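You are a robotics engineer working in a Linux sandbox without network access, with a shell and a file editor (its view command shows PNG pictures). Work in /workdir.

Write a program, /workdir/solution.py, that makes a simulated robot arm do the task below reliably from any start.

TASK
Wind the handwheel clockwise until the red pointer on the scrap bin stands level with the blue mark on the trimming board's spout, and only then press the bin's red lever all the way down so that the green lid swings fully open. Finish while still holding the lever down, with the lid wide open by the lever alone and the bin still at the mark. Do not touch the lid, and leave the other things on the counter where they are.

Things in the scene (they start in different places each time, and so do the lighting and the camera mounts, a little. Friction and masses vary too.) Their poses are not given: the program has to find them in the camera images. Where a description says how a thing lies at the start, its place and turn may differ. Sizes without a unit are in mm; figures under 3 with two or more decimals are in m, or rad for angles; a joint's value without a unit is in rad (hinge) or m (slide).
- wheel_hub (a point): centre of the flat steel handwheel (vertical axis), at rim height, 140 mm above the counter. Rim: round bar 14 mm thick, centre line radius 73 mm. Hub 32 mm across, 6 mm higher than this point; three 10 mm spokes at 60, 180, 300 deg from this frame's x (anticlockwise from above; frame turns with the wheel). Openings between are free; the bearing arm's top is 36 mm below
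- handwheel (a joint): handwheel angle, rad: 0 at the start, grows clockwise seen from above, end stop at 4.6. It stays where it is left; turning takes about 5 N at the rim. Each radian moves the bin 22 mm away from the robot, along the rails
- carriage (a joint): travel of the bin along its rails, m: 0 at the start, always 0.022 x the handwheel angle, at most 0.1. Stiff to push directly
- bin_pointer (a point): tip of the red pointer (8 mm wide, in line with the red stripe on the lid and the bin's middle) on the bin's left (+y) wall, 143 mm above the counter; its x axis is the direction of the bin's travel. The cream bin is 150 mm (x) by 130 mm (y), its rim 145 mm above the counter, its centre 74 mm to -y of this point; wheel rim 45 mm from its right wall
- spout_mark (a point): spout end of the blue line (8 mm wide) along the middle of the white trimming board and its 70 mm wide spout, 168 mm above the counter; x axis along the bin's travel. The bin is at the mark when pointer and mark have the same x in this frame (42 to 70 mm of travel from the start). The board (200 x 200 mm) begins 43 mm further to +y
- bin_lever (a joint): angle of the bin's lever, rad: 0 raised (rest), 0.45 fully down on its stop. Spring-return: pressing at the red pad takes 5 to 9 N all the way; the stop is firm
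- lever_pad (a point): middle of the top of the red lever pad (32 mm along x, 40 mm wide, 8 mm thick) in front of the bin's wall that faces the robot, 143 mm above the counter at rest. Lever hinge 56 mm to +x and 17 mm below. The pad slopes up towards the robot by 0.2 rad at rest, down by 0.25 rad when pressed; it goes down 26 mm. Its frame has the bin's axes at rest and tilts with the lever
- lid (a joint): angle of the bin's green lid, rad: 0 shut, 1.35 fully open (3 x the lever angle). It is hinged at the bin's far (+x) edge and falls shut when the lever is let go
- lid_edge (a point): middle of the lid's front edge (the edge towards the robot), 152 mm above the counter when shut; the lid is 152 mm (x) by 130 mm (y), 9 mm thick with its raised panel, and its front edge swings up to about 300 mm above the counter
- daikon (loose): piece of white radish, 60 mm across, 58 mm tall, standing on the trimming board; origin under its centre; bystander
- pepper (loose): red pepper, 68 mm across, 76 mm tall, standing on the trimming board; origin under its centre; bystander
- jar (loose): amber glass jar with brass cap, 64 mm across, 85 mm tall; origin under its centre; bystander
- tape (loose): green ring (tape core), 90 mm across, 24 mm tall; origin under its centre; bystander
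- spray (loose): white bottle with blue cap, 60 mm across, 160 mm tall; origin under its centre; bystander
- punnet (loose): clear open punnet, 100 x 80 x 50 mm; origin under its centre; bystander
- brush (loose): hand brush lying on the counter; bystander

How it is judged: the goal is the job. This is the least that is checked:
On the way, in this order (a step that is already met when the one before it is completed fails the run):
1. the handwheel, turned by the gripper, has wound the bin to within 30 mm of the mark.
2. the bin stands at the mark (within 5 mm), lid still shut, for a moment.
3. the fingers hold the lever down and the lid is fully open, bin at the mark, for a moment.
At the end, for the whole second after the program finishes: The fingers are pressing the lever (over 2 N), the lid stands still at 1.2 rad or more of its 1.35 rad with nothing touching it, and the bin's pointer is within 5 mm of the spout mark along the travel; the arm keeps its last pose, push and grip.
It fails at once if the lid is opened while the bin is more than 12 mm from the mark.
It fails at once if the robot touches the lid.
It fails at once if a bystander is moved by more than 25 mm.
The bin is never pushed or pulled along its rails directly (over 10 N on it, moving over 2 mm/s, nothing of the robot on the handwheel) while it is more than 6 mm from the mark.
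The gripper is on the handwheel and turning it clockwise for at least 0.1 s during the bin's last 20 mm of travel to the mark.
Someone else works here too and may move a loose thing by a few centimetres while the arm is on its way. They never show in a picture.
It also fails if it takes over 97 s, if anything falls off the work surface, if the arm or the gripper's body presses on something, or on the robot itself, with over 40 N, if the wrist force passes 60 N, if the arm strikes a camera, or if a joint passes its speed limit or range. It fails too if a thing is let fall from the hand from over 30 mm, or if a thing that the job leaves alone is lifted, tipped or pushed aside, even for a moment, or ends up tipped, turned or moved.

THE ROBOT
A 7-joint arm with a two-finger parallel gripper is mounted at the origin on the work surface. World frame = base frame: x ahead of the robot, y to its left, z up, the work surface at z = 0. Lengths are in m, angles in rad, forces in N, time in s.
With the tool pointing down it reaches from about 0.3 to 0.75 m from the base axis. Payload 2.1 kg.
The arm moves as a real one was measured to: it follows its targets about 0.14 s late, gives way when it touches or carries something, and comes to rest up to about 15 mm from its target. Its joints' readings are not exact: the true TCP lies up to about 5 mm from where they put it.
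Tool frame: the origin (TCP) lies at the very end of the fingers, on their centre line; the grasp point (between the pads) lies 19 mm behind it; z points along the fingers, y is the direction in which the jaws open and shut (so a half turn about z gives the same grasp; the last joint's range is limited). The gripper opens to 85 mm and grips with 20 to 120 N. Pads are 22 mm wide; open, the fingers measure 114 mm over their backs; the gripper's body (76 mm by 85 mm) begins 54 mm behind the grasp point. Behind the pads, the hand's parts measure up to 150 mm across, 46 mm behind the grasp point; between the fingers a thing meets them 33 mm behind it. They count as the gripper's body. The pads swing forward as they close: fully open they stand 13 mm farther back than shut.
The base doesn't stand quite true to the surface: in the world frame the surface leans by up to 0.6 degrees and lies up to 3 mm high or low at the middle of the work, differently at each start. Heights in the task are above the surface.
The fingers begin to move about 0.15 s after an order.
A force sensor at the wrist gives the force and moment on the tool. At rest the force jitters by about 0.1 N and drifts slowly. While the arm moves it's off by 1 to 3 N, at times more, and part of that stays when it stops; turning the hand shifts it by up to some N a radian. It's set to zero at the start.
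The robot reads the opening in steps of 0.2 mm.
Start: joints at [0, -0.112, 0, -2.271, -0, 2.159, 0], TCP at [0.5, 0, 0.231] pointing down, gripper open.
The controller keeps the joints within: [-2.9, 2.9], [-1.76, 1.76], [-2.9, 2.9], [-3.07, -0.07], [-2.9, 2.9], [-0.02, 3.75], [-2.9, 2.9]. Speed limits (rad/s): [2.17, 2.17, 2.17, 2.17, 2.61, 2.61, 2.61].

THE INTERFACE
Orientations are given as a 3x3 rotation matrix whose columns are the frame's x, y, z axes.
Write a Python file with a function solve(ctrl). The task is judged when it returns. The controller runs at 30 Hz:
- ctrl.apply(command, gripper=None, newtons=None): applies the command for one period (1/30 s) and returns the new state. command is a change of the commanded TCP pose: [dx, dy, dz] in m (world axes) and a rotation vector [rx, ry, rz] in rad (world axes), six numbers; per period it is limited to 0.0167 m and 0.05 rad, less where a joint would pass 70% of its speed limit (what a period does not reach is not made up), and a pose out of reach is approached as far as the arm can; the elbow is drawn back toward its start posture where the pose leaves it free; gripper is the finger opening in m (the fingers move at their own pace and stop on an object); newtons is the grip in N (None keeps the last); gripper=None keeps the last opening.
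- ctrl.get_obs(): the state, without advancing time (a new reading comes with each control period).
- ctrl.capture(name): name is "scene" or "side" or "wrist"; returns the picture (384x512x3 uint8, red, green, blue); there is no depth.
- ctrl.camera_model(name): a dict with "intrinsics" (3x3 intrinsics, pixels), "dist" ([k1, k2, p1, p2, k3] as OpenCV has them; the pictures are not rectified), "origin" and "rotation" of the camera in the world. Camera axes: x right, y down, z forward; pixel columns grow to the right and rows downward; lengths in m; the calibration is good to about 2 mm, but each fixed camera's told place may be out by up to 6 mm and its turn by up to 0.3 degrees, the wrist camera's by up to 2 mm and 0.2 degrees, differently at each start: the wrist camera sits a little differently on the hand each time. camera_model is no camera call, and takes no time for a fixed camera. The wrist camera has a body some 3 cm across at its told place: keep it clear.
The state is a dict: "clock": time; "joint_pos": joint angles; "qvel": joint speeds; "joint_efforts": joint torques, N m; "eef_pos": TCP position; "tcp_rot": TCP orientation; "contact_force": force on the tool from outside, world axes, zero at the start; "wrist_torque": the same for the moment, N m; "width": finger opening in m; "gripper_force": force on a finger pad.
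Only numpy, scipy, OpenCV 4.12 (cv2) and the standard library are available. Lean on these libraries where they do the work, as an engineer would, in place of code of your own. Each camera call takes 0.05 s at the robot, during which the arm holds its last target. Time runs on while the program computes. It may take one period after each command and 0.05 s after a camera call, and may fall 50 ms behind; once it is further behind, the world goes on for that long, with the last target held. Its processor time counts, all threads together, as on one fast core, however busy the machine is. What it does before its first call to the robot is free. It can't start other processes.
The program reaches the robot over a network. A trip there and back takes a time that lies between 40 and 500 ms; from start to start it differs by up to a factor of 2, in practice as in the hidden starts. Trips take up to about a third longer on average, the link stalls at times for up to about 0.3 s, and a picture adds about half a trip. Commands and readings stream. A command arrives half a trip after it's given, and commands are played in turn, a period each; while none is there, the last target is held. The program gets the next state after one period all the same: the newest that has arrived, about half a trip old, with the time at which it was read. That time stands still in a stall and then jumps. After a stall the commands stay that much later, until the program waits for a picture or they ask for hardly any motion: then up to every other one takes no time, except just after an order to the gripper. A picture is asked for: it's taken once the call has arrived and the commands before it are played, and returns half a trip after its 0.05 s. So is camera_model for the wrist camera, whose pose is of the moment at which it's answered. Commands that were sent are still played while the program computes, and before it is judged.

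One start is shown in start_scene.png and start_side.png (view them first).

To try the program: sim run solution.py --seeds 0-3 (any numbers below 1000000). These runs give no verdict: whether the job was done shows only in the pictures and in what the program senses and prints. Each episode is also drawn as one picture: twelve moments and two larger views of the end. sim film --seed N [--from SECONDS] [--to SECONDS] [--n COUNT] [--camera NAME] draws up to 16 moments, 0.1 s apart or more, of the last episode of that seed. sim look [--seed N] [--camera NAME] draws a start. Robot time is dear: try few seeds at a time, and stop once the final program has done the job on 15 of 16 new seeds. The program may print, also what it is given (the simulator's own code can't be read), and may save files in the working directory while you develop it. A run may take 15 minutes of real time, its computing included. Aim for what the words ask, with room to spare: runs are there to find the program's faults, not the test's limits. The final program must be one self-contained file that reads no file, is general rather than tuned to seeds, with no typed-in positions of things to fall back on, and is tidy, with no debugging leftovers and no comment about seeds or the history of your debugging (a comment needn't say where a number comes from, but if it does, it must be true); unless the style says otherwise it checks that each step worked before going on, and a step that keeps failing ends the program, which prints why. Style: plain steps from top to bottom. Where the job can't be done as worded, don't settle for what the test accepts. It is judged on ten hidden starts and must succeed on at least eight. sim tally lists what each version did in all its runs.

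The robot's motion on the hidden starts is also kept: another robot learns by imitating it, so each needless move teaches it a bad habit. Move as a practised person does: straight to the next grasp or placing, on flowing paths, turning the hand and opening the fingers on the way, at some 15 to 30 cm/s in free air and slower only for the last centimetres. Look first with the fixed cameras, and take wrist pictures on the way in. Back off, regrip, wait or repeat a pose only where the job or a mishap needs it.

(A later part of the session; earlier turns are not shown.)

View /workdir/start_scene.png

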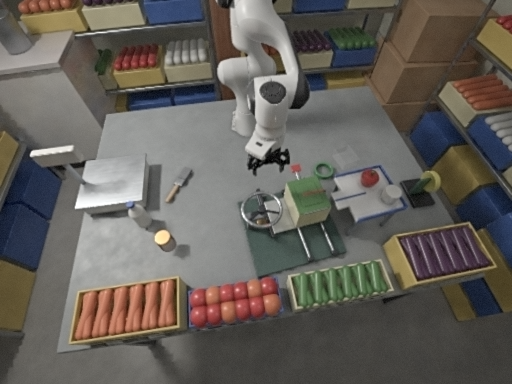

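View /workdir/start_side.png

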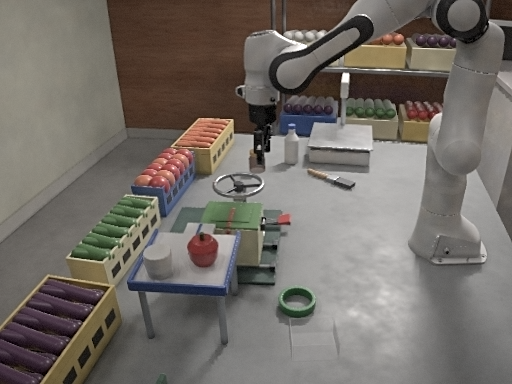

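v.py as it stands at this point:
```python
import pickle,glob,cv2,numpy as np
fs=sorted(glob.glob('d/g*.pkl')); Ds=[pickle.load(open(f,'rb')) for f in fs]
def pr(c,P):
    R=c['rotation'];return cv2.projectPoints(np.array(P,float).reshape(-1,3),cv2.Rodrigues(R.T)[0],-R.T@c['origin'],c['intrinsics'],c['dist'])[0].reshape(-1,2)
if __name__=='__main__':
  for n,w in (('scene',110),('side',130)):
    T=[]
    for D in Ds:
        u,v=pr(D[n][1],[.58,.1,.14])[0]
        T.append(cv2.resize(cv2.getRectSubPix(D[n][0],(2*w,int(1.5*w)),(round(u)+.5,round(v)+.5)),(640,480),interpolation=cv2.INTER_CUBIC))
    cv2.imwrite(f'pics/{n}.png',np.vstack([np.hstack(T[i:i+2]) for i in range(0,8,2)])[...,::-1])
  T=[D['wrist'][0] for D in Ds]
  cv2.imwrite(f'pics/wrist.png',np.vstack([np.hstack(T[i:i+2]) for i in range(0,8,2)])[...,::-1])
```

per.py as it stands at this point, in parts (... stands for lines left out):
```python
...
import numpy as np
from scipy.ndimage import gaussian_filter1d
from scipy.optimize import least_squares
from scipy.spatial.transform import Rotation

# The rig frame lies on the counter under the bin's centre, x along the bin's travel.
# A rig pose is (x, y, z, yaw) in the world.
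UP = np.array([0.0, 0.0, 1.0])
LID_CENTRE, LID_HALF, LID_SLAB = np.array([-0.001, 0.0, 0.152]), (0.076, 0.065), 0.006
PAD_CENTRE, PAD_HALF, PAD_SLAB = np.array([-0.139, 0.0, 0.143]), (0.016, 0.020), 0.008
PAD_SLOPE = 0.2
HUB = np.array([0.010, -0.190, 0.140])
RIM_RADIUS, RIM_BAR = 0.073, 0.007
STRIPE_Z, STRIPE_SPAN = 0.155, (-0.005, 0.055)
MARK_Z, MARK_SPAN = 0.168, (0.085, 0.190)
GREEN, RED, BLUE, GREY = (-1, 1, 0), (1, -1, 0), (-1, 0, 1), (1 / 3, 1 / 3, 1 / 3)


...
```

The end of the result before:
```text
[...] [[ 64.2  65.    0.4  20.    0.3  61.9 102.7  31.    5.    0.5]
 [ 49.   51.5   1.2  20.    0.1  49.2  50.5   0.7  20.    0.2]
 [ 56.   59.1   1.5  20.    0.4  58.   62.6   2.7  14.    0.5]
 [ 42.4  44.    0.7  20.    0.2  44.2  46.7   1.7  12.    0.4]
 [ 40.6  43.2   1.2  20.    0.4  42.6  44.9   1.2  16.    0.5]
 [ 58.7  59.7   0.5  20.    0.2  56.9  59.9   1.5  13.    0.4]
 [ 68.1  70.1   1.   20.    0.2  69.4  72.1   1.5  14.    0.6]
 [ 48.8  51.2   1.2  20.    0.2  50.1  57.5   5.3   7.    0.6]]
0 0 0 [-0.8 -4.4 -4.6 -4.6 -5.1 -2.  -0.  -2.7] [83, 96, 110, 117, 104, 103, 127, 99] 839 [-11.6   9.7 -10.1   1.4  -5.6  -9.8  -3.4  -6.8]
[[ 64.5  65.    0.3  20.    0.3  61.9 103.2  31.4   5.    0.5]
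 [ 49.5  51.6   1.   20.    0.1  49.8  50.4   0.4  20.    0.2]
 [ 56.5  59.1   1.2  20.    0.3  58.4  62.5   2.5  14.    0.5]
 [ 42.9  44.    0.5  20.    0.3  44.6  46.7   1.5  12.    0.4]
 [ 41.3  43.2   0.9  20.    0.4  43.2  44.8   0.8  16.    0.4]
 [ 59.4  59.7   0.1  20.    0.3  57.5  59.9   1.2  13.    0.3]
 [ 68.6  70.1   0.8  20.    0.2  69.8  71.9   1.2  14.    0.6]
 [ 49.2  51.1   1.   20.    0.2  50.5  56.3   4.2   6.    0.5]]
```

```bash
cd /workdir; python3 - <<'E'
s=open('per.py').read()
s=s.replace("np.array([-0.001, 0.0, 0.152]), (0.076, 0.065), 0.006","np.array([-0.001, 0.0, 0.151]), (0.0757, 0.0647), 0.003")
s=s.replace("(0.016, 0.020), 0.008","(0.0157, 0.0197), 0.004")
s=s.replace("0.155, (-0.005, 0.055)","0.154, (0.0, 0.042)").replace("(0.085, 0.190)","(0.088, 0.192)")
s=s.replace("from scipy.spatial.transform import Rotation","from scipy.spatial.transform import Rotation\nfrom scipy.stats import theilslopes")
s+='''

def fit_rig(view, pose):
    """The rig pose as the wrist camera sees it, which is the pose to aim the hand by."""
    pose, _ = fit(view, pose, [lid_part(view, pose), pad_part(view, pose)], [0, 1, 3], [0.018, 0.010])
    parts = [lid_part(view, pose), pad_part(view, pose), rim_part(view, pose)]
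    return fit(view, pose, parts, [0, 1, 2, 3], [0.007, 0.005, 0.004, 0.003])


def find_line(view, pose, x, span, z, colour, reach):
    """Rig x of a painted line that lies within reach of x, or None if it is not seen."""
    for width in (reach, 0.005):
        found = trace(view, pose, painted_line(x, span, z), colour, "line", width)[2]
        if len(found) < 5:
            return None
        x += np.median(found)
    return x if (np.abs(found - np.median(found)) < 0.0015).sum() >= 5 else None


def square_to_mark(view, pose):
    """The rig pose, turned so that its y axis runs along the blue line in this view."""
    pose = pose.copy()
    x = np.mean(TRAVEL_RANGE)
    for reach in (0.03, 0.006):
        points, _, found = trace(view, pose, painted_line(x, MARK_SPAN, MARK_Z), BLUE, "line", reach)
        if len(found) < 10:
            raise Failure("the blue line is not visible")
        slope, intercept = theilslopes(found, points[:, 1], method="joint")[:2]
        x += intercept
        pose[3] -= np.arctan(slope)
    return pose
'''
s=s.replace("GREEN, RED,","TRAVEL_RANGE, TRAVEL_PER_RAD = (0.042, 0.070), 0.022\nGREEN, RED,")
open('per.py','w').write(s)
E
cat > t5.py <<'E'
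from v import *
from per import *
np.set_printoptions(precision=1,suppress=True,linewidth=200)
S=[1e3,1e3,1e3,57.3]
for D in Ds:
    V={n:View(*D[n]) for n in('scene','side','wrist')}
    p0,top=find_bin(V['scene']);p,k=fit_rig(V['wrist'],p0)
    q=square_to_mark(V['scene'],p0);g=[]
    for n in('scene','side'):
        a=find_line(V[n],q,0,STRIPE_SPAN,STRIPE_Z,RED,.022);b=find_line(V[n],q,.056+a,MARK_SPAN,MARK_Z,BLUE,.022)
        g.append(b and round((b-a)*1e3,1))
    print(p*S,k,q*S,*g)
E
python3 t5.py
cat > mot.py <<'E'


PERIOD = 1 / 30
DOWN = np.diag([1.0, -1.0, -1.0])


def ease(count):
    t = np.arange(1, count + 1) / count
    return 0.5 - 0.5 * np.cos(np.pi * t)


class Arm:
    def __init__(self, ctrl):
        self.ctrl, self.state = ctrl, ctrl.get_obs()
        self.sent, self.yaw = self.state["eef_pos"].copy(), 0.0
        self.goal = self.sent.copy()
    def step(self, goal, yaw, gripper=None, newtons=None):
        self.state = self.ctrl.apply([*(goal - self.sent), 0, 0, yaw - self.yaw], gripper, newtons)
        self.sent, self.yaw = np.array(goal), yaw
        LOG.append((self.sent.copy(),yaw,self.state))
    def wait(self,n,**k):
        for _ in range(n): self.step(self.sent,self.yaw,**k)
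    def line(self,goal,yaw,T,**k):
        a,b=self.sent,self.yaw
        for s in ease(int(T*30)): self.step(a+s*(goal-a),b+s*(yaw-b),**k)
LOG=[]
def solve(ctrl):
    import pickle,time
    D={n:(ctrl.capture(n),ctrl.camera_model(n)) for n in('scene','side','wrist')}
    V={n:View(*D[n]) for n in D}
    p0,top=find_bin(V['scene']);p,k=fit_rig(V['wrist'],p0)
    q=square_to_mark(V['scene'],p0)
    def gap():
        g=[]
        for n in('scene','side'):
            v=View(ctrl.capture(n),ctrl.camera_model(n))
            a=find_line(v,q,.03,STRIPE_SPAN,STRIPE_Z,RED,.055);b=find_line(v,q,.06,MARK_SPAN,MARK_Z,BLUE,.03)
            g.append(b-a if a and b else np.nan)
        print(g,ctrl.get_obs()['clock']);return np.nanmean(g)
    g=gap();arm=Arm(ctrl);hub=to_world(p,HUB);print(p)
    rim=lambda a:hub+rot_z(a)@[RIM_RADIUS,0,-.015]
    a=p[3]
    arm.line(rim(a)+[0,0,.05],a+np.pi/2,2,gripper=.055);arm.wait(20)
    e=arm.sent-arm.state['eef_pos'];print('err',e)
    arm.line(rim(a)+e,arm.yaw,.8);arm.wait(20);print('err',rim(a)-arm.state['eef_pos'])
    arm.wait(30,gripper=0,newtons=40)
    th=g/.022
    for s in ease(int(th/.8*30)): arm.step(rim(a-s*th)+e,a+np.pi/2-s*th)
    arm.wait(25);g2=gap()
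    arm.wait(20,gripper=.045)
    arm.line(arm.sent+[0,0,.06],arm.yaw,.7)
    pad=to_world(p,PAD_CENTRE+[g-g2,0,0])
    arm.line(pad+[0,0,.035],p[3],1.5,gripper=0);arm.wait(20)
    e=arm.sent-arm.state['eef_pos'];print('err',e,pad)
    D['w2']=(ctrl.capture('wrist'),ctrl.camera_model('wrist'))
    arm.line(pad+e*[1,1,0]+[0,0,.01],p[3],.6);f0=arm.state['contact_force']
    for i in range(200):
        arm.step(arm.sent-[0,0,.0006],arm.yaw)
        if (arm.state['contact_force']-f0)[2]>14:break
    arm.wait(30)
    for n in('scene','side','wrist'):D[n+'3']=(ctrl.capture(n),ctrl.camera_model(n))
    pickle.dump((LOG,D,p,g,g2),open('d/r%d.pkl'%(time.time()*1000),'wb'))
E
cat per.py mot.py > dev.py; sim run dev.py --seeds 0-1; python3 -c "import matplotlib"
```

```text
[571.2 -34.8   0.1 -11.7] 91 [565.  -35.    0.  -11.4] 64.9 None
[586.6 114.4  -4.1   9.6] 99 [595.  115.    0.   10.7] 51.7 51.8
[562.7  69.4  -4.3 -10.2] 109 [560.  70.   0.  -9.] 58.8 60.4
[564.8 127.5  -4.6   1.3] 126 [565.  130.    0.    1.8] 43.8 44.9
[606.5 103.8  -4.9  -5.7] 104 [605.  105.    0.   -4.5] 43.7 45.2
[618.8  68.3  -2.  -10.1] 102 [615.   75.    0.   -9.4] 60.2 58.4
[580.9  50.7   0.   -3.6] 133 [585.   50.    0.   -2.5] 70.4 71.5
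[568.8  18.6  -2.1  -7. ] 98 [560.   25.    0.   -6.1] 50.8 51.5
seed 0: ran (21.02 s, 0.08 s of it while the program computed)
  peaks (forces smoothed over 0.04 s; joint_speed as a share of its limit): {'wrist_N': 17.15, 'joint_speed': 0.52}
  printed:
    [np.float64(0.0646644284875887), nan] 0.8917
    [ 5.71249525e-01 -3.47508881e-02  1.40144376e-04 -2.04034104e-01]
    err [ 0.00292435 -0.00233095  0.00245567]
    err [-0.00038719 -0.00034732  0.00053673]
    [np.float64(0.00028923952084449617), nan] 10.8833
    err [-0.0042106  -0.00194609  0.00412915] [ 0.49817264 -0.0196303   0.14314014]
seed 1: ran (20.41 s, 0.09 s of it while the program computed)
  peaks (forces smoothed over 0.04 s; joint_speed as a share of its limit): {'wrist_N': 15.88, 'joint_speed': 0.54}
  printed:
    [np.float64(0.05190518109729863), np.float64(0.05169484297327251)] 0.9583
    [ 0.58658816  0.11435691 -0.00408372  0.16715667]
    err [ 0.00294958 -0.0035617   0.00259281]
    err [0.00022895 0.00230897 0.00074104]
    [np.float64(0.0033026884701835083), np.float64(0.003703999724992149)] 10.2167
    err [-0.00491712 -0.00290833  0.00553778] [0.49714907 0.09926575 0.13891628]
seed 0 drawn, picture: /workdir/pics/film_10_0.png
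seed 1 drawn, picture: /workdir/pics/film_10_1.png
2 run
Traceback (most recent call last):
  File "<string>", line 1, in <module>
    import matplotlib
ModuleNotFoundError: No module named 'matplotlib'
```

View /workdir/pics/film_10_1.png

```bash
cd /workdir; cat > l.py <<'E'
import pickle,glob,numpy as np
from per import *
np.set_printoptions(precision=1,suppress=True,linewidth=200,floatmode='fixed')
for f in sorted(glob.glob('d/r*.pkl'))[-2:]:
    L,D,p,g,g2=pickle.load(open(f,'rb'));hub=to_world(p,HUB);print(g,g2,g/.022)
    print(fit_rig(View(*D['w2']),np.r_[to_world(p,[g-g2,0,0]),p[3]])[0]*1e3,to_world(p,[g-g2,0,0])*1e3)
    for s,y,o in L[::6]:
        d=o['eef_pos']-hub;a=np.arctan2(d[1],d[0]);R=o['tcp_rot']
        print('%.2f'%o['clock'],o['eef_pos']*1e3,'e',(s-o['eef_pos'])*1e3,'r %.1f a %.3f yaw %.3f cmd %.3f'%(np.hypot(*d[:2])*1e3,a-p[3],np.arctan2(R[1,0],R[0,0])-np.pi/2-p[3],y-np.pi/2-p[3]),'tilt',R[:2,2]*57.3,'F',o['contact_force']@rot_z(a),'%.1f %.1f %.0f'%(o['wrist_torque'][2],o['width']*1e3,o['gripper_force']))
E
python3 l.py
```

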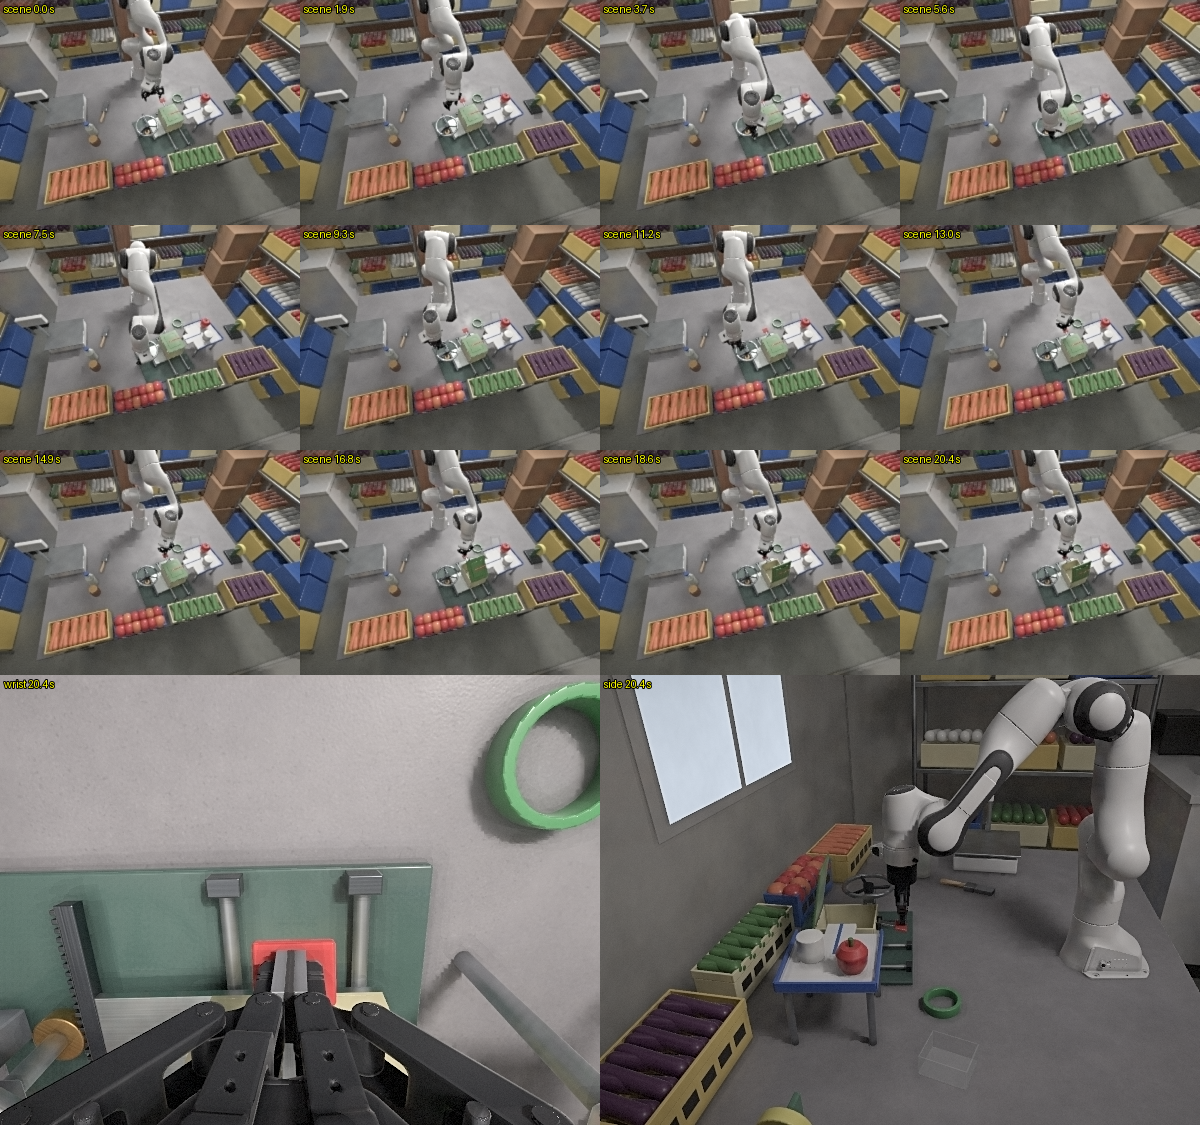

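```text
0.05180001203528557 0.0035033440975878287 2.35454600160389
[632.7 122.6  -1.4 168.3] [634.2 122.4  -4.1]
1.00 [500.2  -0.0 231.2] e [ 0.1 -0.0 -0.0] r 146.4 a 2.466 yaw -1.738 cmd -1.737 tilt [-0.0 -0.0] F [0.0 0.0 0.2] 0.0 85.4 0
1.19 [500.2  -0.0 231.2] e [ 6.6 -2.0 -2.0] r 146.4 a 2.466 yaw -1.738 cmd -1.680 tilt [-0.0 -0.0] F [ 0.1  0.1 -0.1] -0.0 85.4 0
1.40 [500.7  -0.1 229.4] e [21.8 -6.4 -5.0] r 145.9 a 2.465 yaw -1.692 cmd -1.544 tilt [-0.1  0.0] F [ 0.2 -0.3  0.0] -0.0 57.8 0
1.60 [510.7  -3.4 225.8] e [ 35.0 -10.0  -8.4] r 135.6 a 2.450 yaw -1.567 cmd -1.342 tilt [0.0 0.0] F [ 1.4 -0.9 -0.8] 0.0 55.0 0
1.80 [530.9  -9.6 220.1] e [ 43.4 -12.4 -11.3] r 115.2 a 2.408 yaw -1.381 cmd -1.094 tilt [0.1 0.0] F [ 1.3 -0.6  1.2] 0.0 55.0 0
1.99 [556.9 -16.3 212.2] e [ 48.5 -14.8 -12.7] r 89.9 a 2.317 yaw -1.152 cmd -0.823 tilt [ 0.1 -0.1] F [ 0.7 -0.9 -0.0] 0.0 55.0 0
2.20 [590.1 -27.2 201.9] e [ 45.8 -13.0 -11.6] r 58.2 a 2.114 yaw -0.878 cmd -0.558 tilt [ 0.4 -0.2] F [ 0.6 -2.3 -1.1] 0.0 55.0 0
2.39 [620.7 -36.1 191.6] e [ 42.3 -12.1  -9.6] r 36.0 a 1.610 yaw -0.626 cmd -0.322 tilt [ 0.6 -0.2] F [ 1.6 -1.4  0.8] 0.0 55.0 0
2.60 [650.0 -43.2 182.0] e [ 33.9 -11.3  -6.2] r 35.7 a 0.742 yaw -0.378 cmd -0.140 tilt [0.5 0.1] F [1.9 1.4 0.4] 0.0 55.0 0
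2.79 [671.9 -49.3 174.9] e [24.7 -8.8 -3.0] r 49.1 a 0.298 yaw -0.196 cmd -0.030 tilt [0.4 0.1] F [1.1 1.6 1.0] 0.0 55.0 0
3.00 [688.3 -53.9 169.5] e [11.7 -5.3  1.4] r 62.7 a 0.114 yaw -0.069 cmd 0.000 tilt [0.3 0.1] F [ 0.3  1.7 -0.1] 0.0 55.0 0
3.20 [695.6 -55.4 167.2] e [ 4.5 -3.8  3.7] r 69.4 a 0.064 yaw -0.025 cmd 0.000 tilt [0.3 0.2] F [ 1.3  2.0 -0.5] 0.0 55.0 0
3.40 [696.9 -55.6 167.9] e [ 3.2 -3.6  3.1] r 70.6 a 0.058 yaw -0.017 cmd 0.000 tilt [0.3 0.2] F [0.6 2.0 0.3] 0.0 55.0 0
3.58 [697.1 -55.6 168.3] e [ 3.0 -3.6  2.6] r 70.8 a 0.057 yaw -0.016 cmd 0.000 tilt [0.3 0.2] F [ 0.5  2.1 -0.2] -0.0 55.0 0
3.80 [697.1 -55.6 168.3] e [ 3.3 -3.9 -2.3] r 70.8 a 0.057 yaw -0.015 cmd 0.000 tilt [0.3 0.2] F [ 0.8  2.2 -0.1] 0.0 55.0 0
4.00 [696.6 -55.7 166.2] e [  4.7  -5.1 -15.9] r 70.3 a 0.058 yaw -0.014 cmd 0.000 tilt [0.1 0.2] F [0.5 2.4 0.2] 0.0 55.0 0
4.20 [696.4 -56.9 154.3] e [  6.0  -5.1 -21.6] r 69.9 a 0.040 yaw -0.014 cmd 0.000 tilt [-0.3  0.2] F [0.4 1.7 0.4] 0.0 55.0 0
4.39 [698.6 -59.0 135.9] e [  4.4  -3.7 -12.2] r 71.6 a 0.006 yaw -0.014 cmd 0.000 tilt [-0.4  0.2] F [0.4 2.0 0.6] 0.0 55.0 0
4.60 [699.6 -60.5 121.6] e [ 3.4 -2.3  1.9] r 72.4 a -0.016 yaw -0.014 cmd 0.000 tilt [-0.5  0.2] F [ 0.9  1.8 -0.3] 0.0 55.0 0
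4.79 [699.7 -60.9 120.1] e [ 3.2 -1.8  3.4] r 72.4 a -0.023 yaw -0.014 cmd 0.000 tilt [-0.5  0.2] F [0.3 2.2 0.2] 0.0 55.0 0
4.99 [699.8 -61.3 120.2] e [ 3.2 -1.5  3.3] r 72.5 a -0.028 yaw -0.013 cmd 0.000 tilt [-0.5  0.2] F [0.3 1.9 0.3] 0.0 55.0 0
5.20 [699.8 -61.8 120.2] e [ 3.2 -1.0  3.3] r 72.4 a -0.035 yaw -0.013 cmd 0.000 tilt [-0.5  0.2] F [0.4 2.2 0.2] 0.0 55.0 0
5.40 [699.8 -62.2 120.2] e [ 3.2 -0.6  3.4] r 72.3 a -0.040 yaw -0.013 cmd 0.000 tilt [-0.5  0.1] F [0.4 2.0 0.1] 0.0 47.9 0
5.60 [699.7 -62.4 120.1] e [ 3.3 -0.4  3.4] r 72.2 a -0.043 yaw -0.013 cmd 0.000 tilt [-0.5  0.1] F [-4.9  2.1  4.6] -0.1 17.9 5
5.79 [698.0 -62.7 120.2] e [ 5.0 -0.1  3.3] r 70.5 a -0.044 yaw -0.014 cmd 0.000 tilt [-0.8  0.1] F [-2.6  3.2  1.6] -0.6 13.6 43
6.00 [698.0 -62.7 120.2] e [ 5.0 -0.0  3.3] r 70.5 a -0.045 yaw -0.013 cmd 0.000 tilt [-0.8 -0.0] F [-3.0  3.2  1.9] -0.6 13.6 43
6.19 [698.0 -62.7 120.2] e [ 5.1 -0.5  3.3] r 70.5 a -0.045 yaw -0.013 cmd -0.007 tilt [-0.8 -0.0] F [-2.7  3.4  2.1] -0.6 13.6 43
6.39 [698.0 -62.8 120.2] e [ 5.6 -4.3  3.3] r 70.5 a -0.046 yaw -0.014 cmd -0.060 tilt [-0.8 -0.1] F [-2.7  4.3  2.7] -0.5 13.6 43
6.60 [698.0 -62.9 120.2] e [  6.0 -11.9   3.3] r 70.4 a -0.047 yaw -0.049 cmd -0.165 tilt [-0.8  0.1] F [-2.1  6.1  3.1] -0.1 13.4 38
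6.80 [698.2 -67.2 120.3] e [  5.0 -18.5   3.2] r 70.3 a -0.108 yaw -0.125 cmd -0.316 tilt [-0.7  0.1] F [ 1.3  5.5 -2.2] 0.2 13.2 39
6.99 [698.0 -76.9 120.3] e [  1.8 -22.2   3.2] r 70.2 a -0.247 yaw -0.258 cmd -0.506 tilt [-0.5  0.2] F [ 1.5  5.3 -1.3] 0.2 13.2 39
7.20 [695.7 -90.3 120.3] e [ -2.8 -23.3   3.2] r 70.2 a -0.441 yaw -0.448 cmd -0.727 tilt [-0.7  0.3] F [-5.5  4.8  2.8] 0.2 13.2 39
7.39 [ 690.5 -103.4  120.4] e [ -8.7 -23.9   3.1] r 70.2 a -0.641 yaw -0.650 cmd -0.968 tilt [-1.3  0.4] F [-8.2  1.8  4.4] 0.4 13.2 39
7.59 [ 681.4 -117.0  120.6] e [-14.2 -21.3   2.9] r 70.2 a -0.876 yaw -0.881 cmd -1.219 tilt [-1.7  0.5] F [-7.6  0.9  3.4] 0.4 13.1 40
7.80 [ 668.5 -129.1  120.8] e [-18.1 -16.2   2.7] r 70.5 a -1.127 yaw -1.135 cmd -1.468 tilt [-1.9  0.5] F [-7.3 -1.8  5.6] 0.5 13.1 41
8.00 [ 653.6 -137.5  121.0] e [-20.2 -10.3   2.5] r 71.0 a -1.369 yaw -1.379 cmd -1.704 tilt [-1.8  0.4] F [-6.5 -2.9  4.7] 0.6 13.1 42
8.20 [ 637.7 -142.2  121.2] e [-19.6  -4.6   2.3] r 71.5 a -1.603 yaw -1.613 cmd -1.916 tilt [-1.7  0.2] F [-5.4 -3.4  3.0] 0.7 13.1 42
8.39 [ 623.1 -143.2  121.3] e [-17.5  -0.2   2.2] r 72.0 a -1.807 yaw -1.819 cmd -2.094 tilt [-1.6  0.1] F [-2.3 -4.3  4.1] 0.7 13.1 42
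8.59 [ 609.8 -141.4  121.4] e [-13.3   2.2   2.1] r 72.4 a -1.992 yaw -2.004 cmd -2.230 tilt [-1.5  0.1] F [-1.2 -5.1  3.2] 0.7 13.1 43
8.79 [ 599.6 -138.2  121.5] e [-8.6  2.3  2.0] r 72.7 a -2.140 yaw -2.152 cmd -2.318 tilt [-1.4  0.3] F [ 0.6 -4.3  3.4] 0.7 13.1 43
9.00 [ 592.6 -135.1  121.6] e [-3.8  0.6  2.0] r 72.9 a -2.246 yaw -2.256 cmd -2.354 tilt [-1.2  0.5] F [ 1.1 -4.5  3.2] 0.7 13.1 43
9.20 [ 589.5 -133.3  121.6] e [-0.7 -1.2  1.9] r 73.0 a -2.295 yaw -2.304 cmd -2.355 tilt [-1.1  0.6] F [ 1.7 -4.0  3.7] 0.6 13.1 42
9.40 [ 588.7 -132.8  121.6] e [ 0.1 -1.7  1.9] r 73.0 a -2.307 yaw -2.315 cmd -2.355 tilt [-1.1  0.5] F [ 2.7 -4.0  3.5] 0.6 13.1 42
9.59 [ 588.6 -132.7  121.6] e [ 0.2 -1.7  1.9] r 73.0 a -2.309 yaw -2.317 cmd -2.355 tilt [-1.1  0.5] F [ 2.6 -3.9  3.8] 0.6 13.1 42
9.80 [ 588.6 -132.7  121.5] e [ 0.2 -1.7  2.0] r 72.9 a -2.309 yaw -2.317 cmd -2.355 tilt [-1.2  0.5] F [ 2.6 -4.1  3.9] 0.6 13.1 42
10.35 [ 588.6 -132.6  121.5] e [ 0.2 -1.8  2.0] r 72.9 a -2.310 yaw -2.317 cmd -2.355 tilt [-1.1  0.5] F [ 2.8 -4.0  3.8] 0.6 13.1 42
10.55 [ 590.4 -131.6  121.2] e [-1.6 -2.9  2.3] r 71.1 a -2.297 yaw -2.331 cmd -2.355 tilt [-0.8  0.5] F [ 0.6 -0.3 -0.2] -0.0 27.7 0
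10.75 [ 591.9 -131.4  121.0] e [-3.1 -3.1  2.5] r 70.1 a -2.280 yaw -2.341 cmd -2.355 tilt [-0.4  0.5] F [ 0.3 -0.4 -0.1] -0.0 45.1 0
10.94 [ 591.9 -131.9  120.7] e [-3.1 -2.5  4.1] r 70.6 a -2.276 yaw -2.343 cmd -2.355 tilt [-0.4  0.5] F [ 0.4 -0.4  0.2] -0.0 45.1 0
11.15 [ 591.8 -132.0  120.5] e [-3.0 -2.4 22.1] r 70.7 a -2.277 yaw -2.343 cmd -2.355 tilt [-0.4  0.5] F [ 0.4 -0.4 -0.5] -0.0 45.1 0
11.34 [ 592.8 -132.3  127.1] e [-4.0 -2.1 41.5] r 70.5 a -2.262 yaw -2.343 cmd -2.355 tilt [-0.1  0.4] F [-0.1 -0.9 -0.9] -0.0 45.1 0
11.54 [ 592.8 -131.7  152.0] e [-4.0 -2.7 31.2] r 69.9 a -2.266 yaw -2.342 cmd -2.355 tilt [0.0 0.4] F [ 1.3 -0.9  0.3] -0.0 45.1 0
11.74 [ 592.6 -131.4  175.3] e [-6.6  4.0  7.9] r 69.7 a -2.271 yaw -2.342 cmd -2.331 tilt [0.4 0.5] F [0.7 0.0 1.2] -0.0 45.1 0
11.95 [ 592.5 -127.1  178.9] e [-16.6  25.5   3.3] r 66.2 a -2.305 yaw -2.330 cmd -2.245 tilt [0.4 0.4] F [1.3 0.5 0.7] -0.0 28.0 0
12.15 [ 587.7 -105.1  174.6] e [-27.6  43.8   5.9] r 52.6 a -2.611 yaw -2.271 cmd -2.109 tilt [-0.4  0.6] F [ 0.4  0.5 -0.7] -0.0 0.3 0
12.34 [575.5 -68.6 172.5] e [-34.1  55.1   6.0] r 52.6 a 2.923 yaw -2.156 cmd -1.949 tilt [-0.8  0.8] F [-1.0  1.6 -0.4] -0.0 0.0 0
12.53 [558.0 -20.8 172.1] e [-35.1  54.5   4.5] r 86.4 a 2.350 yaw -2.008 cmd -1.791 tilt [-0.9  0.9] F [-0.0  0.8  0.9] 0.0 0.0 0
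12.75 [535.3  34.0 171.0] e [-27.5  37.9   4.0] r 140.4 a 2.125 yaw -1.836 cmd -1.662 tilt [-1.0  0.9] F [-0.0  1.3  1.2] 0.0 0.0 0
12.95 [517.0  74.0 169.7] e [-18.1  20.7   4.4] r 182.9 a 2.056 yaw -1.704 cmd -1.586 tilt [-1.1  0.8] F [ 0.6 -1.0  1.1] 0.0 0.0 0
13.14 [505.7  97.4 168.8] e [-8.5  1.9  5.2] r 208.4 a 2.031 yaw -1.622 cmd -1.571 tilt [-1.1  0.6] F [ 1.6 -1.1  0.7] 0.0 0.0 0
13.34 [501.8 103.9 168.4] e [-4.6 -4.6  5.5] r 216.0 a 2.028 yaw -1.593 cmd -1.571 tilt [-1.1  0.6] F [ 0.3 -0.7  0.0] 0.0 0.0 0
13.54 [501.9 103.1 168.4] e [-4.7 -3.8  5.5] r 215.3 a 2.030 yaw -1.589 cmd -1.571 tilt [-1.0  0.6] F [ 0.1 -0.4  0.1] 0.0 0.0 0
13.75 [502.1 102.2 168.4] e [-4.9 -2.9  5.5] r 214.4 a 2.032 yaw -1.589 cmd -1.571 tilt [-1.0  0.6] F [-0.1 -0.5  0.1] -0.0 0.0 0
14.21 [502.0 102.4 168.3] e [-6.1 -3.9 -0.7] r 214.6 a 2.031 yaw -1.589 cmd -1.571 tilt [-1.0  0.6] F [ 0.1 -0.5  0.2] 0.0 0.0 0
14.42 [500.9 101.6 164.9] e [-7.4 -4.6 -9.7] r 214.7 a 2.038 yaw -1.589 cmd -1.571 tilt [-0.9  0.6] F [ 0.2 -0.3 -0.0] -0.0 0.0 0
14.61 [496.5  99.7 156.2] e [-4.3 -3.3 -7.3] r 215.8 a 2.059 yaw -1.590 cmd -1.571 tilt [-0.7  0.6] F [ 0.1 -0.7  0.0] 0.0 0.0 0
14.82 [492.4  98.1 149.3] e [-0.2 -1.7 -4.0] r 217.0 a 2.079 yaw -1.590 cmd -1.571 tilt [-0.6  0.5] F [-0.1 -0.1 -0.2] 0.0 0.0 0
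15.01 [491.7  97.9 147.4] e [ 0.5 -1.6 -5.7] r 217.3 a 2.082 yaw -1.590 cmd -1.571 tilt [-0.5  0.5] F [-0.2 -0.1  0.3] 0.0 0.0 0
15.22 [491.7  97.9 144.6] e [ 0.6 -1.6 -6.4] r 217.4 a 2.082 yaw -1.590 cmd -1.571 tilt [-0.5  0.5] F [ 0.2 -0.1 -0.2] 0.0 0.0 0
15.42 [491.6  97.9 143.2] e [ 0.7 -1.6 -8.7] r 217.4 a 2.082 yaw -1.589 cmd -1.571 tilt [-0.5  0.5] F [0.8 1.3 5.3] 0.0 -0.0 2
15.62 [491.5  97.9 142.9] e [  0.7  -1.5 -12.0] r 217.5 a 2.083 yaw -1.589 cmd -1.571 tilt [-0.5  0.5] F [0.9 1.4 4.9] 0.0 -0.0 2
15.81 [491.1  97.8 141.6] e [  1.1  -1.5 -14.3] r 217.6 a 2.084 yaw -1.589 cmd -1.571 tilt [-0.4  0.5] F [1.1 1.2 5.0] 0.0 -0.0 2
16.01 [490.4  97.7 138.9] e [  1.8  -1.4 -15.1] r 218.0 a 2.087 yaw -1.589 cmd -1.571 tilt [-0.4  0.5] F [1.0 2.0 5.5] 0.0 -0.0 2
16.21 [489.7  97.6 135.1] e [  2.6  -1.2 -15.0] r 218.4 a 2.090 yaw -1.589 cmd -1.571 tilt [-0.5  0.5] F [1.5 2.3 5.4] 0.0 -0.0 3
16.42 [489.1  97.5 131.2] e [  3.2  -1.1 -14.7] r 218.7 a 2.092 yaw -1.589 cmd -1.571 tilt [-0.6  0.5] F [1.6 2.3 5.6] -0.0 -0.0 3
16.62 [488.8  97.4 128.3] e [  3.5  -1.1 -15.3] r 218.8 a 2.094 yaw -1.589 cmd -1.571 tilt [-0.6  0.5] F [1.9 2.7 7.0] -0.0 -0.0 3
16.81 [488.6  97.4 126.3] e [  3.6  -1.0 -17.0] r 218.9 a 2.094 yaw -1.589 cmd -1.571 tilt [-0.5  0.5] F [2.1 3.0 7.3] 0.0 -0.0 4
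17.02 [488.5  97.4 123.0] e [  3.7  -1.0 -17.3] r 218.9 a 2.095 yaw -1.589 cmd -1.571 tilt [-0.5  0.5] F [1.9 3.0 7.2] 0.0 -0.0 4
17.21 [488.6  97.4 119.3] e [  3.6  -1.0 -17.2] r 218.9 a 2.094 yaw -1.589 cmd -1.571 tilt [-0.5  0.5] F [2.3 2.7 6.9] 0.0 -0.0 4
17.42 [489.0  97.4 115.4] e [  3.2  -1.1 -16.9] r 218.7 a 2.093 yaw -1.589 cmd -1.571 tilt [-0.5  0.5] F [ 3.1  4.9 13.7] 0.0 -0.0 8
17.62 [489.0  97.5 115.4] e [  3.2  -1.1 -17.5] r 218.7 a 2.093 yaw -1.589 cmd -1.571 tilt [-0.5  0.5] F [ 3.6  5.8 14.0] 0.0 -0.0 8
17.82 [489.0  97.4 115.4] e [  3.2  -1.1 -17.5] r 218.7 a 2.093 yaw -1.589 cmd -1.571 tilt [-0.5  0.5] F [ 3.5  5.9 13.9] 0.0 -0.0 8
18.02 [489.0  97.4 115.4] e [  3.2  -1.1 -17.5] r 218.7 a 2.093 yaw -1.589 cmd -1.571 tilt [-0.5  0.5] F [ 3.5  5.8 14.1] 0.0 -0.0 8
18.22 [489.0  97.4 115.4] e [  3.2  -1.1 -17.5] r 218.7 a 2.093 yaw -1.589 cmd -1.571 tilt [-0.5  0.5] F [ 3.5  5.7 14.3] 0.0 -0.0 8
18.42 [489.0  97.4 115.4] e [  3.2  -1.1 -17.5] r 218.7 a 2.093 yaw -1.589 cmd -1.571 tilt [-0.5  0.5] F [ 3.6  5.9 14.2] 0.0 -0.0 8
0.0646644284875887 0.00028923952084449617 2.9392922039813048
[ 633.7  -46.8   -0.5 -196.4] [634.3 -47.8   0.1]
0.93 [500.2   0.0 231.2] e [ 0.1 -0.2 -0.0] r 226.8 a 1.963 yaw -1.367 cmd -1.366 tilt [-0.0 -0.0] F [ 0.0 -0.0 -0.1] -0.0 85.4 0
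1.12 [500.2  -0.0 231.2] e [ 3.8 -7.9 -1.9] r 226.8 a 1.963 yaw -1.367 cmd -1.321 tilt [-0.0  0.0] F [ 0.0 -0.0 -0.1] -0.0 84.0 0
1.32 [500.1  -3.8 229.8] e [ 12.8 -22.7  -4.9] r 223.1 a 1.966 yaw -1.329 cmd -1.214 tilt [-0.1  0.0] F [ 0.9  0.6 -0.2] -0.0 56.7 0
1.52 [504.3 -19.7 225.3] e [ 21.8 -34.4  -6.8] r 206.7 a 1.961 yaw -1.227 cmd -1.056 tilt [-0.1  0.2] F [1.3 1.0 0.3] 0.0 55.0 0
1.73 [516.4 -48.8 219.2] e [ 25.9 -39.3  -8.8] r 176.0 a 1.924 yaw -1.066 cmd -0.860 tilt [0.0 0.2] F [ 1.1 -0.1 -0.0] -0.0 55.0 0
1.93 [531.3 -82.4 211.8] e [ 28.8 -42.6 -10.1] r 140.9 a 1.855 yaw -0.882 cmd -0.648 tilt [ 0.0 -0.1] F [ 0.6 -0.1  0.0] 0.0 55.0 0
2.12 [ 548.2 -120.4  203.1] e [ 29.3 -41.0 -10.0] r 102.6 a 1.720 yaw -0.671 cmd -0.438 tilt [-0.1 -0.6] F [0.0 2.3 0.2] 0.0 55.0 0
2.33 [ 566.1 -157.6  194.2] e [ 26.8 -36.0  -8.6] r 69.4 a 1.428 yaw -0.464 cmd -0.253 tilt [-0.0 -0.9] F [0.0 1.6 0.5] 0.0 55.0 0
2.52 [ 582.8 -192.0  185.4] e [ 22.0 -26.5  -5.8] r 50.8 a 0.858 yaw -0.280 cmd -0.110 tilt [ 0.1 -1.2] F [-3.1  0.8 -0.1] 0.0 55.0 0
2.73 [ 595.6 -217.7  178.3] e [ 16.5 -15.9  -2.2] r 53.3 a 0.301 yaw -0.136 cmd -0.023 tilt [ 0.0 -1.3] F [-1.6 -0.5 -1.3] 0.0 55.0 0
2.92 [ 604.7 -232.9  173.8] e [ 9.3 -4.7  1.3] r 63.0 a 0.044 yaw -0.046 cmd 0.000 tilt [-0.1 -1.2] F [-1.0 -1.7 -0.4] 0.0 55.0 0
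3.12 [ 609.3 -237.5  172.0] e [ 4.8 -0.1  3.1] r 68.3 a -0.012 yaw -0.016 cmd 0.000 tilt [-0.1 -1.1] F [-1.6 -1.6 -0.5] 0.0 55.0 0
3.33 [ 610.7 -236.0  172.5] e [ 3.3 -1.6  2.6] r 69.4 a 0.013 yaw -0.011 cmd 0.000 tilt [-0.0 -1.0] F [-1.7 -1.7 -0.1] 0.0 55.0 0
3.53 [ 611.1 -235.3  172.7] e [ 2.9 -2.3  2.4] r 69.7 a 0.024 yaw -0.010 cmd 0.000 tilt [-0.0 -1.0] F [-2.1 -1.4 -0.1] 0.0 55.0 0
3.73 [ 611.1 -235.4  172.6] e [ 3.3 -2.5 -2.4] r 69.7 a 0.023 yaw -0.010 cmd 0.000 tilt [ 0.0 -0.9] F [-2.1 -1.5 -0.2] 0.0 55.0 0
3.92 [ 610.5 -235.1  170.2] e [  4.8  -3.6 -15.7] r 69.1 a 0.026 yaw -0.010 cmd 0.000 tilt [-0.2 -0.8] F [-2.3 -1.4  0.2] 0.0 55.0 0
4.12 [ 611.0 -235.5  157.6] e [  5.4  -4.0 -20.7] r 69.6 a 0.021 yaw -0.010 cmd 0.000 tilt [-0.5 -0.6] F [-1.9 -2.3  0.2] 0.0 55.0 0
4.33 [ 613.3 -237.0  137.6] e [ 3.7 -3.0 -9.8] r 72.1 a 0.007 yaw -0.010 cmd 0.000 tilt [-0.6 -0.6] F [-2.4 -1.6 -0.3] 0.0 55.0 0
4.53 [ 614.0 -237.6  125.5] e [ 2.9 -2.4  2.1] r 73.0 a 0.001 yaw -0.011 cmd 0.000 tilt [-0.8 -0.6] F [-1.9 -1.3 -0.8] 0.0 55.0 0
4.72 [ 614.2 -237.5  124.6] e [ 2.7 -2.4  3.0] r 73.2 a 0.002 yaw -0.011 cmd 0.000 tilt [-0.8 -0.5] F [-2.1 -1.5  0.2] 0.0 55.0 0
4.93 [ 614.4 -237.3  124.6] e [ 2.6 -2.6  3.0] r 73.3 a 0.005 yaw -0.011 cmd 0.000 tilt [-0.7 -0.5] F [-1.9 -1.4 -0.0] 0.0 55.0 0
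5.12 [ 614.4 -237.2  124.6] e [ 2.5 -2.7  3.0] r 73.3 a 0.006 yaw -0.011 cmd 0.000 tilt [-0.7 -0.4] F [-2.3 -1.7 -0.1] 0.0 55.0 0
5.33 [ 614.5 -237.1  124.6] e [ 2.5 -2.8  3.0] r 73.3 a 0.008 yaw -0.011 cmd 0.000 tilt [-0.7 -0.4] F [-2.1 -1.7  0.0] 0.0 44.2 0
5.53 [ 612.4 -236.4  124.4] e [ 4.5 -3.5  3.2] r 71.2 a 0.012 yaw -0.011 cmd 0.000 tilt [-1.1 -0.2] F [-13.6  -2.7  10.2] 0.1 15.5 5
5.72 [ 611.9 -236.6  124.6] e [ 5.1 -3.4  3.0] r 70.7 a 0.009 yaw -0.004 cmd 0.000 tilt [-1.1 -0.1] F [-5.3 -1.4  1.8] 0.3 13.2 43
5.93 [ 611.9 -236.5  124.6] e [ 5.1 -3.4  3.0] r 70.7 a 0.009 yaw -0.004 cmd 0.000 tilt [-1.1 -0.1] F [-5.4 -1.3  1.2] 0.2 13.2 43
6.12 [ 611.9 -236.5  124.6] e [ 5.0 -3.8  3.0] r 70.7 a 0.009 yaw -0.004 cmd -0.005 tilt [-1.1 -0.1] F [-5.5 -1.5  1.6] 0.3 13.2 43
6.33 [ 611.9 -236.6  124.6] e [ 4.3 -6.8  3.0] r 70.7 a 0.008 yaw -0.004 cmd -0.048 tilt [-1.1 -0.1] F [-5.3 -0.7  1.8] 0.3 13.2 43
6.53 [ 611.6 -237.6  124.6] e [  2.8 -11.7   3.0] r 70.6 a -0.006 yaw -0.024 cmd -0.133 tilt [-1.1 -0.1] F [-2.7 -1.1 -0.6] 0.4 13.2 43
6.72 [ 610.4 -242.7  124.6] e [  0.5 -14.9   3.0] r 70.7 a -0.081 yaw -0.095 cmd -0.256 tilt [-1.0 -0.2] F [-0.9 -0.2 -1.1] 0.3 13.2 43
6.92 [ 607.7 -250.9  124.6] e [ -2.8 -16.7   3.0] r 70.9 a -0.203 yaw -0.214 cmd -0.416 tilt [-0.9 -0.2] F [-1.8 -0.1 -0.9] 0.4 13.2 43
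7.13 [ 602.5 -261.5  124.5] e [ -6.7 -16.6   3.0] r 71.4 a -0.368 yaw -0.377 cmd -0.606 tilt [-1.0 -0.1] F [-6.4 -0.4  2.9] 0.3 13.2 44
7.33 [ 595.1 -271.6  124.5] e [-11.8 -16.0   3.1] r 71.7 a -0.544 yaw -0.555 cmd -0.821 tilt [-1.3  0.2] F [-7.2 -0.6  4.4] 0.4 13.2 45
7.53 [ 583.4 -282.2  124.5] e [-15.5 -12.5   3.1] r 72.0 a -0.764 yaw -0.775 cmd -1.056 tilt [-1.5  0.5] F [-6.1 -0.9  3.3] 0.4 13.2 45
7.72 [ 569.8 -290.0  124.5] e [-19.6  -8.0   3.1] r 72.5 a -0.981 yaw -0.996 cmd -1.302 tilt [-1.6  0.7] F [-6.0 -2.3  3.1] 0.5 13.4 46
7.92 [ 553.6 -295.1  124.5] e [-21.6  -1.8   3.1] r 73.1 a -1.215 yaw -1.239 cmd -1.554 tilt [-1.5  0.6] F [-5.2 -2.6  4.4] 0.6 13.4 47
8.12 [ 536.8 -296.2  124.5] e [-22.2   4.9   3.1] r 73.6 a -1.445 yaw -1.476 cmd -1.803 tilt [-1.5  0.5] F [-2.7 -3.5  3.6] 0.6 13.4 49
8.32 [ 518.8 -293.0  124.6] e [-19.0  10.8   3.0] r 74.1 a -1.693 yaw -1.735 cmd -2.042 tilt [-1.3  0.4] F [ 1.0 -2.6  3.7] 0.7 13.4 50
8.53 [ 503.1 -285.8  124.6] e [-14.6  15.1   3.0] r 74.3 a -1.927 yaw -1.977 cmd -2.264 tilt [-1.2  0.5] F [ 1.3 -3.7  2.8] 0.7 13.4 51
8.72 [ 490.0 -275.5  124.7] e [-9.4 17.0  2.9] r 74.4 a -2.151 yaw -2.205 cmd -2.463 tilt [-1.0  0.8] F [ 3.0 -1.5  4.0] 0.7 13.4 51
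8.93 [ 480.0 -263.4  124.7] e [-4.1 16.3  2.9] r 74.6 a -2.363 yaw -2.417 cmd -2.633 tilt [-1.0  0.8] F [ 5.6 -1.8  3.7] 0.6 13.4 49
9.12 [ 474.1 -252.5  124.8] e [-0.6 15.1  2.8] r 74.6 a -2.529 yaw -2.584 cmd -2.769 tilt [-1.0  0.8] F [ 4.5 -0.0  4.1] 0.6 13.4 48
9.32 [ 470.6 -242.5  124.8] e [ 2.1 12.3  2.8] r 74.6 a -2.670 yaw -2.725 cmd -2.867 tilt [-1.1  0.8] F [4.4 0.6 3.5] 0.5 13.4 47
9.53 [ 469.0 -234.9  124.8] e [3.5 8.8 2.8] r 74.6 a -2.775 yaw -2.828 cmd -2.924 tilt [-1.1  0.8] F [4.9 1.3 3.3] 0.4 13.4 46
9.72 [ 468.4 -230.8  124.9] e [4.0 5.8 2.7] r 74.5 a -2.830 yaw -2.882 cmd -2.939 tilt [-1.1  0.8] F [5.3 2.1 3.2] 0.4 13.4 45
9.93 [ 468.2 -228.4  124.9] e [4.2 3.4 2.7] r 74.5 a -2.862 yaw -2.910 cmd -2.939 tilt [-1.2  0.7] F [5.2 2.8 3.6] 0.3 13.4 45
10.12 [ 468.2 -228.0  124.9] e [4.3 2.9 2.7] r 74.5 a -2.869 yaw -2.915 cmd -2.939 tilt [-1.2  0.7] F [5.4 2.7 3.7] 0.4 13.4 44
10.33 [ 468.2 -227.9  124.9] e [4.3 2.9 2.7] r 74.5 a -2.869 yaw -2.916 cmd -2.939 tilt [-1.2  0.7] F [5.2 2.8 3.7] 0.4 13.4 44
10.53 [ 468.2 -227.9  124.8] e [4.3 2.9 2.7] r 74.5 a -2.870 yaw -2.916 cmd -2.939 tilt [-1.2  0.7] F [5.2 2.8 3.7] 0.3 13.4 44
11.08 [ 468.2 -227.9  124.8] e [4.2 2.8 2.8] r 74.5 a -2.870 yaw -2.916 cmd -2.939 tilt [-1.2  0.7] F [5.3 3.0 3.6] 0.3 13.4 44
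11.28 [ 473.1 -224.6  125.3] e [-0.6 -0.5  2.3] r 69.5 a -2.912 yaw -2.923 cmd -2.939 tilt [-0.6  0.5] F [-1.2  2.3  0.1] -0.0 39.1 0
11.48 [ 475.2 -221.7  125.4] e [-2.7 -3.4  2.2] r 67.4 a 3.329 yaw -2.924 cmd -2.939 tilt [-0.4  0.5] F [-1.5  2.0 -0.3] -0.0 45.1 0
11.68 [ 474.8 -222.5  125.3] e [-2.4 -2.5  7.5] r 67.7 a 3.341 yaw -2.926 cmd -2.939 tilt [-0.4  0.6] F [-1.5  2.3  0.1] -0.0 45.1 0
11.89 [ 475.1 -222.8  126.2] e [-2.6 -2.3 29.1] r 67.5 a 3.344 yaw -2.927 cmd -2.939 tilt [-0.3  0.6] F [-1.9  2.8 -1.1] -0.0 45.1 0
12.09 [ 476.3 -222.2  141.7] e [-3.9 -2.8 37.9] r 66.2 a 3.336 yaw -2.927 cmd -2.939 tilt [-0.1  0.7] F [-2.2  2.0 -1.0] -0.0 45.1 0
12.28 [ 477.4 -222.1  168.4] e [-4.9 -2.7 19.2] r 65.1 a 3.334 yaw -2.927 cmd -2.938 tilt [0.2 0.8] F [-1.7  1.9  0.2] -0.0 45.1 0
12.48 [ 477.1 -221.4  182.6] e [-3.1  8.4  4.5] r 65.5 a 3.324 yaw -2.924 cmd -2.859 tilt [0.6 0.7] F [-1.3  2.3  0.7] -0.0 44.4 0
12.68 [ 480.3 -212.1  182.7] e [-2.9 26.5  3.1] r 63.2 a 3.175 yaw -2.869 cmd -2.676 tilt [0.3 0.5] F [-1.6  3.0 -0.1] -0.0 15.5 0
12.89 [ 486.0 -187.0  179.5] e [-3.8 39.8  4.5] r 66.9 a 2.780 yaw -2.693 cmd -2.421 tilt [-0.1  0.8] F [-2.4  2.0 -0.4] -0.0 0.0 0
13.08 [ 490.6 -150.1  177.1] e [-3.0 45.6  4.9] r 89.4 a 2.395 yaw -2.457 cmd -2.136 tilt [-0.6  0.9] F [-3.1 -1.4  0.2] -0.0 0.0 0
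13.29 [ 495.3 -103.2  176.3] e [-2.8 38.3  3.9] r 128.6 a 2.151 yaw -2.166 cmd -1.872 tilt [-0.8  0.9] F [-1.3 -1.3 -1.1] -0.0 0.0 0
13.48 [498.9 -64.0 175.1] e [-2.7 28.8  3.8] r 164.7 a 2.043 yaw -1.915 cmd -1.675 tilt [-0.8  0.8] F [ 0.7 -0.0  0.0] 0.0 0.0 0
13.69 [501.4 -32.7 174.0] e [-3.4 12.1  4.2] r 194.5 a 1.988 yaw -1.710 cmd -1.577 tilt [-0.8  0.7] F [ 0.8 -0.9 -0.1] 0.0 0.0 0
13.88 [502.3 -18.7 174.0] e [-4.1 -0.9  4.1] r 208.1 a 1.969 yaw -1.613 cmd -1.571 tilt [-0.8  0.7] F [ 0.2  0.0 -0.2] 0.0 0.0 0
14.08 [502.4 -17.0 174.0] e [-4.2 -2.6  4.1] r 209.7 a 1.967 yaw -1.591 cmd -1.571 tilt [-0.8  0.7] F [ 0.1 -0.2  0.2] -0.0 0.0 0
14.29 [502.4 -17.3 174.0] e [-4.2 -2.3  4.1] r 209.4 a 1.968 yaw -1.589 cmd -1.571 tilt [-0.8  0.7] F [ 0.1 -0.3 -0.0] -0.0 0.0 0
14.70 [502.4 -17.6 174.0] e [-4.3 -2.1  3.4] r 209.1 a 1.968 yaw -1.588 cmd -1.571 tilt [-0.8  0.7] F [-0.2 -0.3  0.1] -0.0 0.0 0
14.90 [502.3 -17.7 173.4] e [-5.9 -2.7 -5.6] r 209.1 a 1.969 yaw -1.589 cmd -1.571 tilt [-0.8  0.7] F [-0.3 -0.1  0.1] -0.0 0.0 0
15.10 [499.9 -18.4 167.7] e [ -5.4  -3.0 -11.7] r 208.9 a 1.981 yaw -1.589 cmd -1.571 tilt [-0.5  0.7] F [ 0.4 -0.5  0.7] 0.0 0.0 0
15.30 [495.1 -19.3 158.6] e [-1.1 -2.2 -6.6] r 209.0 a 2.004 yaw -1.590 cmd -1.571 tilt [-0.4  0.6] F [-0.2 -0.0 -0.4] 0.0 0.0 0
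15.50 [493.3 -19.6 153.5] e [ 0.7 -2.0 -5.1] r 209.1 a 2.013 yaw -1.590 cmd -1.571 tilt [-0.4  0.6] F [-0.4 -0.3  0.0] -0.0 0.0 0
15.71 [493.5 -19.5 150.7] e [ 0.4 -2.1 -5.9] r 209.1 a 2.011 yaw -1.589 cmd -1.571 tilt [-0.4  0.6] F [-0.1 -0.8  0.4] -0.0 0.0 0
15.90 [493.6 -19.5 147.3] e [ 0.3 -2.1 -6.2] r 209.1 a 2.011 yaw -1.589 cmd -1.571 tilt [-0.3  0.6] F [-0.1 -0.5 -0.1] 0.0 0.0 0
16.10 [493.6 -19.5 145.7] e [ 0.4 -2.1 -8.1] r 209.1 a 2.011 yaw -1.589 cmd -1.571 tilt [-0.4  0.6] F [0.7 1.6 6.3] 0.0 0.0 3
16.31 [493.6 -19.5 145.6] e [  0.4  -2.1 -11.7] r 209.1 a 2.011 yaw -1.589 cmd -1.571 tilt [-0.4  0.6] F [0.5 2.0 6.1] 0.0 0.0 3
16.50 [493.3 -19.5 144.7] e [  0.7  -2.1 -14.4] r 209.2 a 2.012 yaw -1.589 cmd -1.571 tilt [-0.3  0.6] F [0.8 1.7 6.2] 0.0 -0.0 3
16.71 [492.8 -19.4 142.8] e [  1.2  -2.2 -16.0] r 209.5 a 2.015 yaw -1.588 cmd -1.571 tilt [-0.2  0.6] F [1.1 1.9 6.5] -0.0 -0.0 3
16.91 [492.1 -19.2 139.6] e [  1.9  -2.4 -16.5] r 209.8 a 2.018 yaw -1.588 cmd -1.571 tilt [-0.2  0.6] F [0.6 2.0 6.6] 0.0 0.0 3
17.10 [491.5 -19.1 135.9] e [  2.5  -2.5 -16.4] r 210.1 a 2.020 yaw -1.588 cmd -1.571 tilt [-0.3  0.6] F [1.1 2.2 7.0] 0.0 0.0 3
17.31 [491.0 -19.0 132.1] e [  3.0  -2.6 -16.1] r 210.3 a 2.023 yaw -1.588 cmd -1.571 tilt [-0.4  0.6] F [1.3 3.6 7.6] -0.0 0.0 4
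17.49 [490.8 -18.9 130.3] e [  3.1  -2.7 -18.0] r 210.4 a 2.023 yaw -1.588 cmd -1.571 tilt [-0.3  0.6] F [1.1 3.5 8.0] -0.0 0.0 4
17.71 [490.7 -18.9 127.4] e [  3.3  -2.7 -18.7] r 210.5 a 2.024 yaw -1.588 cmd -1.571 tilt [-0.3  0.6] F [1.4 4.1 8.0] 0.0 0.0 4
17.90 [490.7 -18.9 123.7] e [  3.3  -2.7 -18.5] r 210.5 a 2.024 yaw -1.588 cmd -1.571 tilt [-0.3  0.6] F [1.7 3.2 7.8] 0.0 -0.0 4
18.11 [491.0 -18.9 119.2] e [  2.9  -2.7 -17.7] r 210.3 a 2.022 yaw -1.588 cmd -1.571 tilt [-0.3  0.6] F [1.3 3.0 7.4] -0.0 -0.0 4
18.30 [491.2 -18.9 118.6] e [  2.8  -2.7 -18.2] r 210.3 a 2.022 yaw -1.588 cmd -1.571 tilt [-0.2  0.6] F [ 2.2  6.9 15.3] 0.0 -0.0 8
18.50 [491.2 -18.9 118.5] e [  2.8  -2.6 -18.2] r 210.3 a 2.022 yaw -1.588 cmd -1.571 tilt [-0.2  0.6] F [ 2.2  7.1 15.3] 0.0 -0.0 8
18.70 [491.2 -18.9 118.5] e [  2.8  -2.6 -18.2] r 210.3 a 2.022 yaw -1.587 cmd -1.571 tilt [-0.2  0.6] F [ 2.3  6.9 15.2] 0.0 -0.0 8
18.90 [491.2 -18.9 118.5] e [  2.8  -2.6 -18.2] r 210.3 a 2.022 yaw -1.587 cmd -1.571 tilt [-0.2  0.6] F [ 2.3  7.0 15.1] 0.0 -0.0 8
19.10 [491.2 -18.9 118.5] e [  2.8  -2.6 -18.2] r 210.3 a 2.022 yaw -1.587 cmd -1.571 tilt [-0.2  0.6] F [ 2.3  6.8 15.3] 0.0 -0.0 8
```

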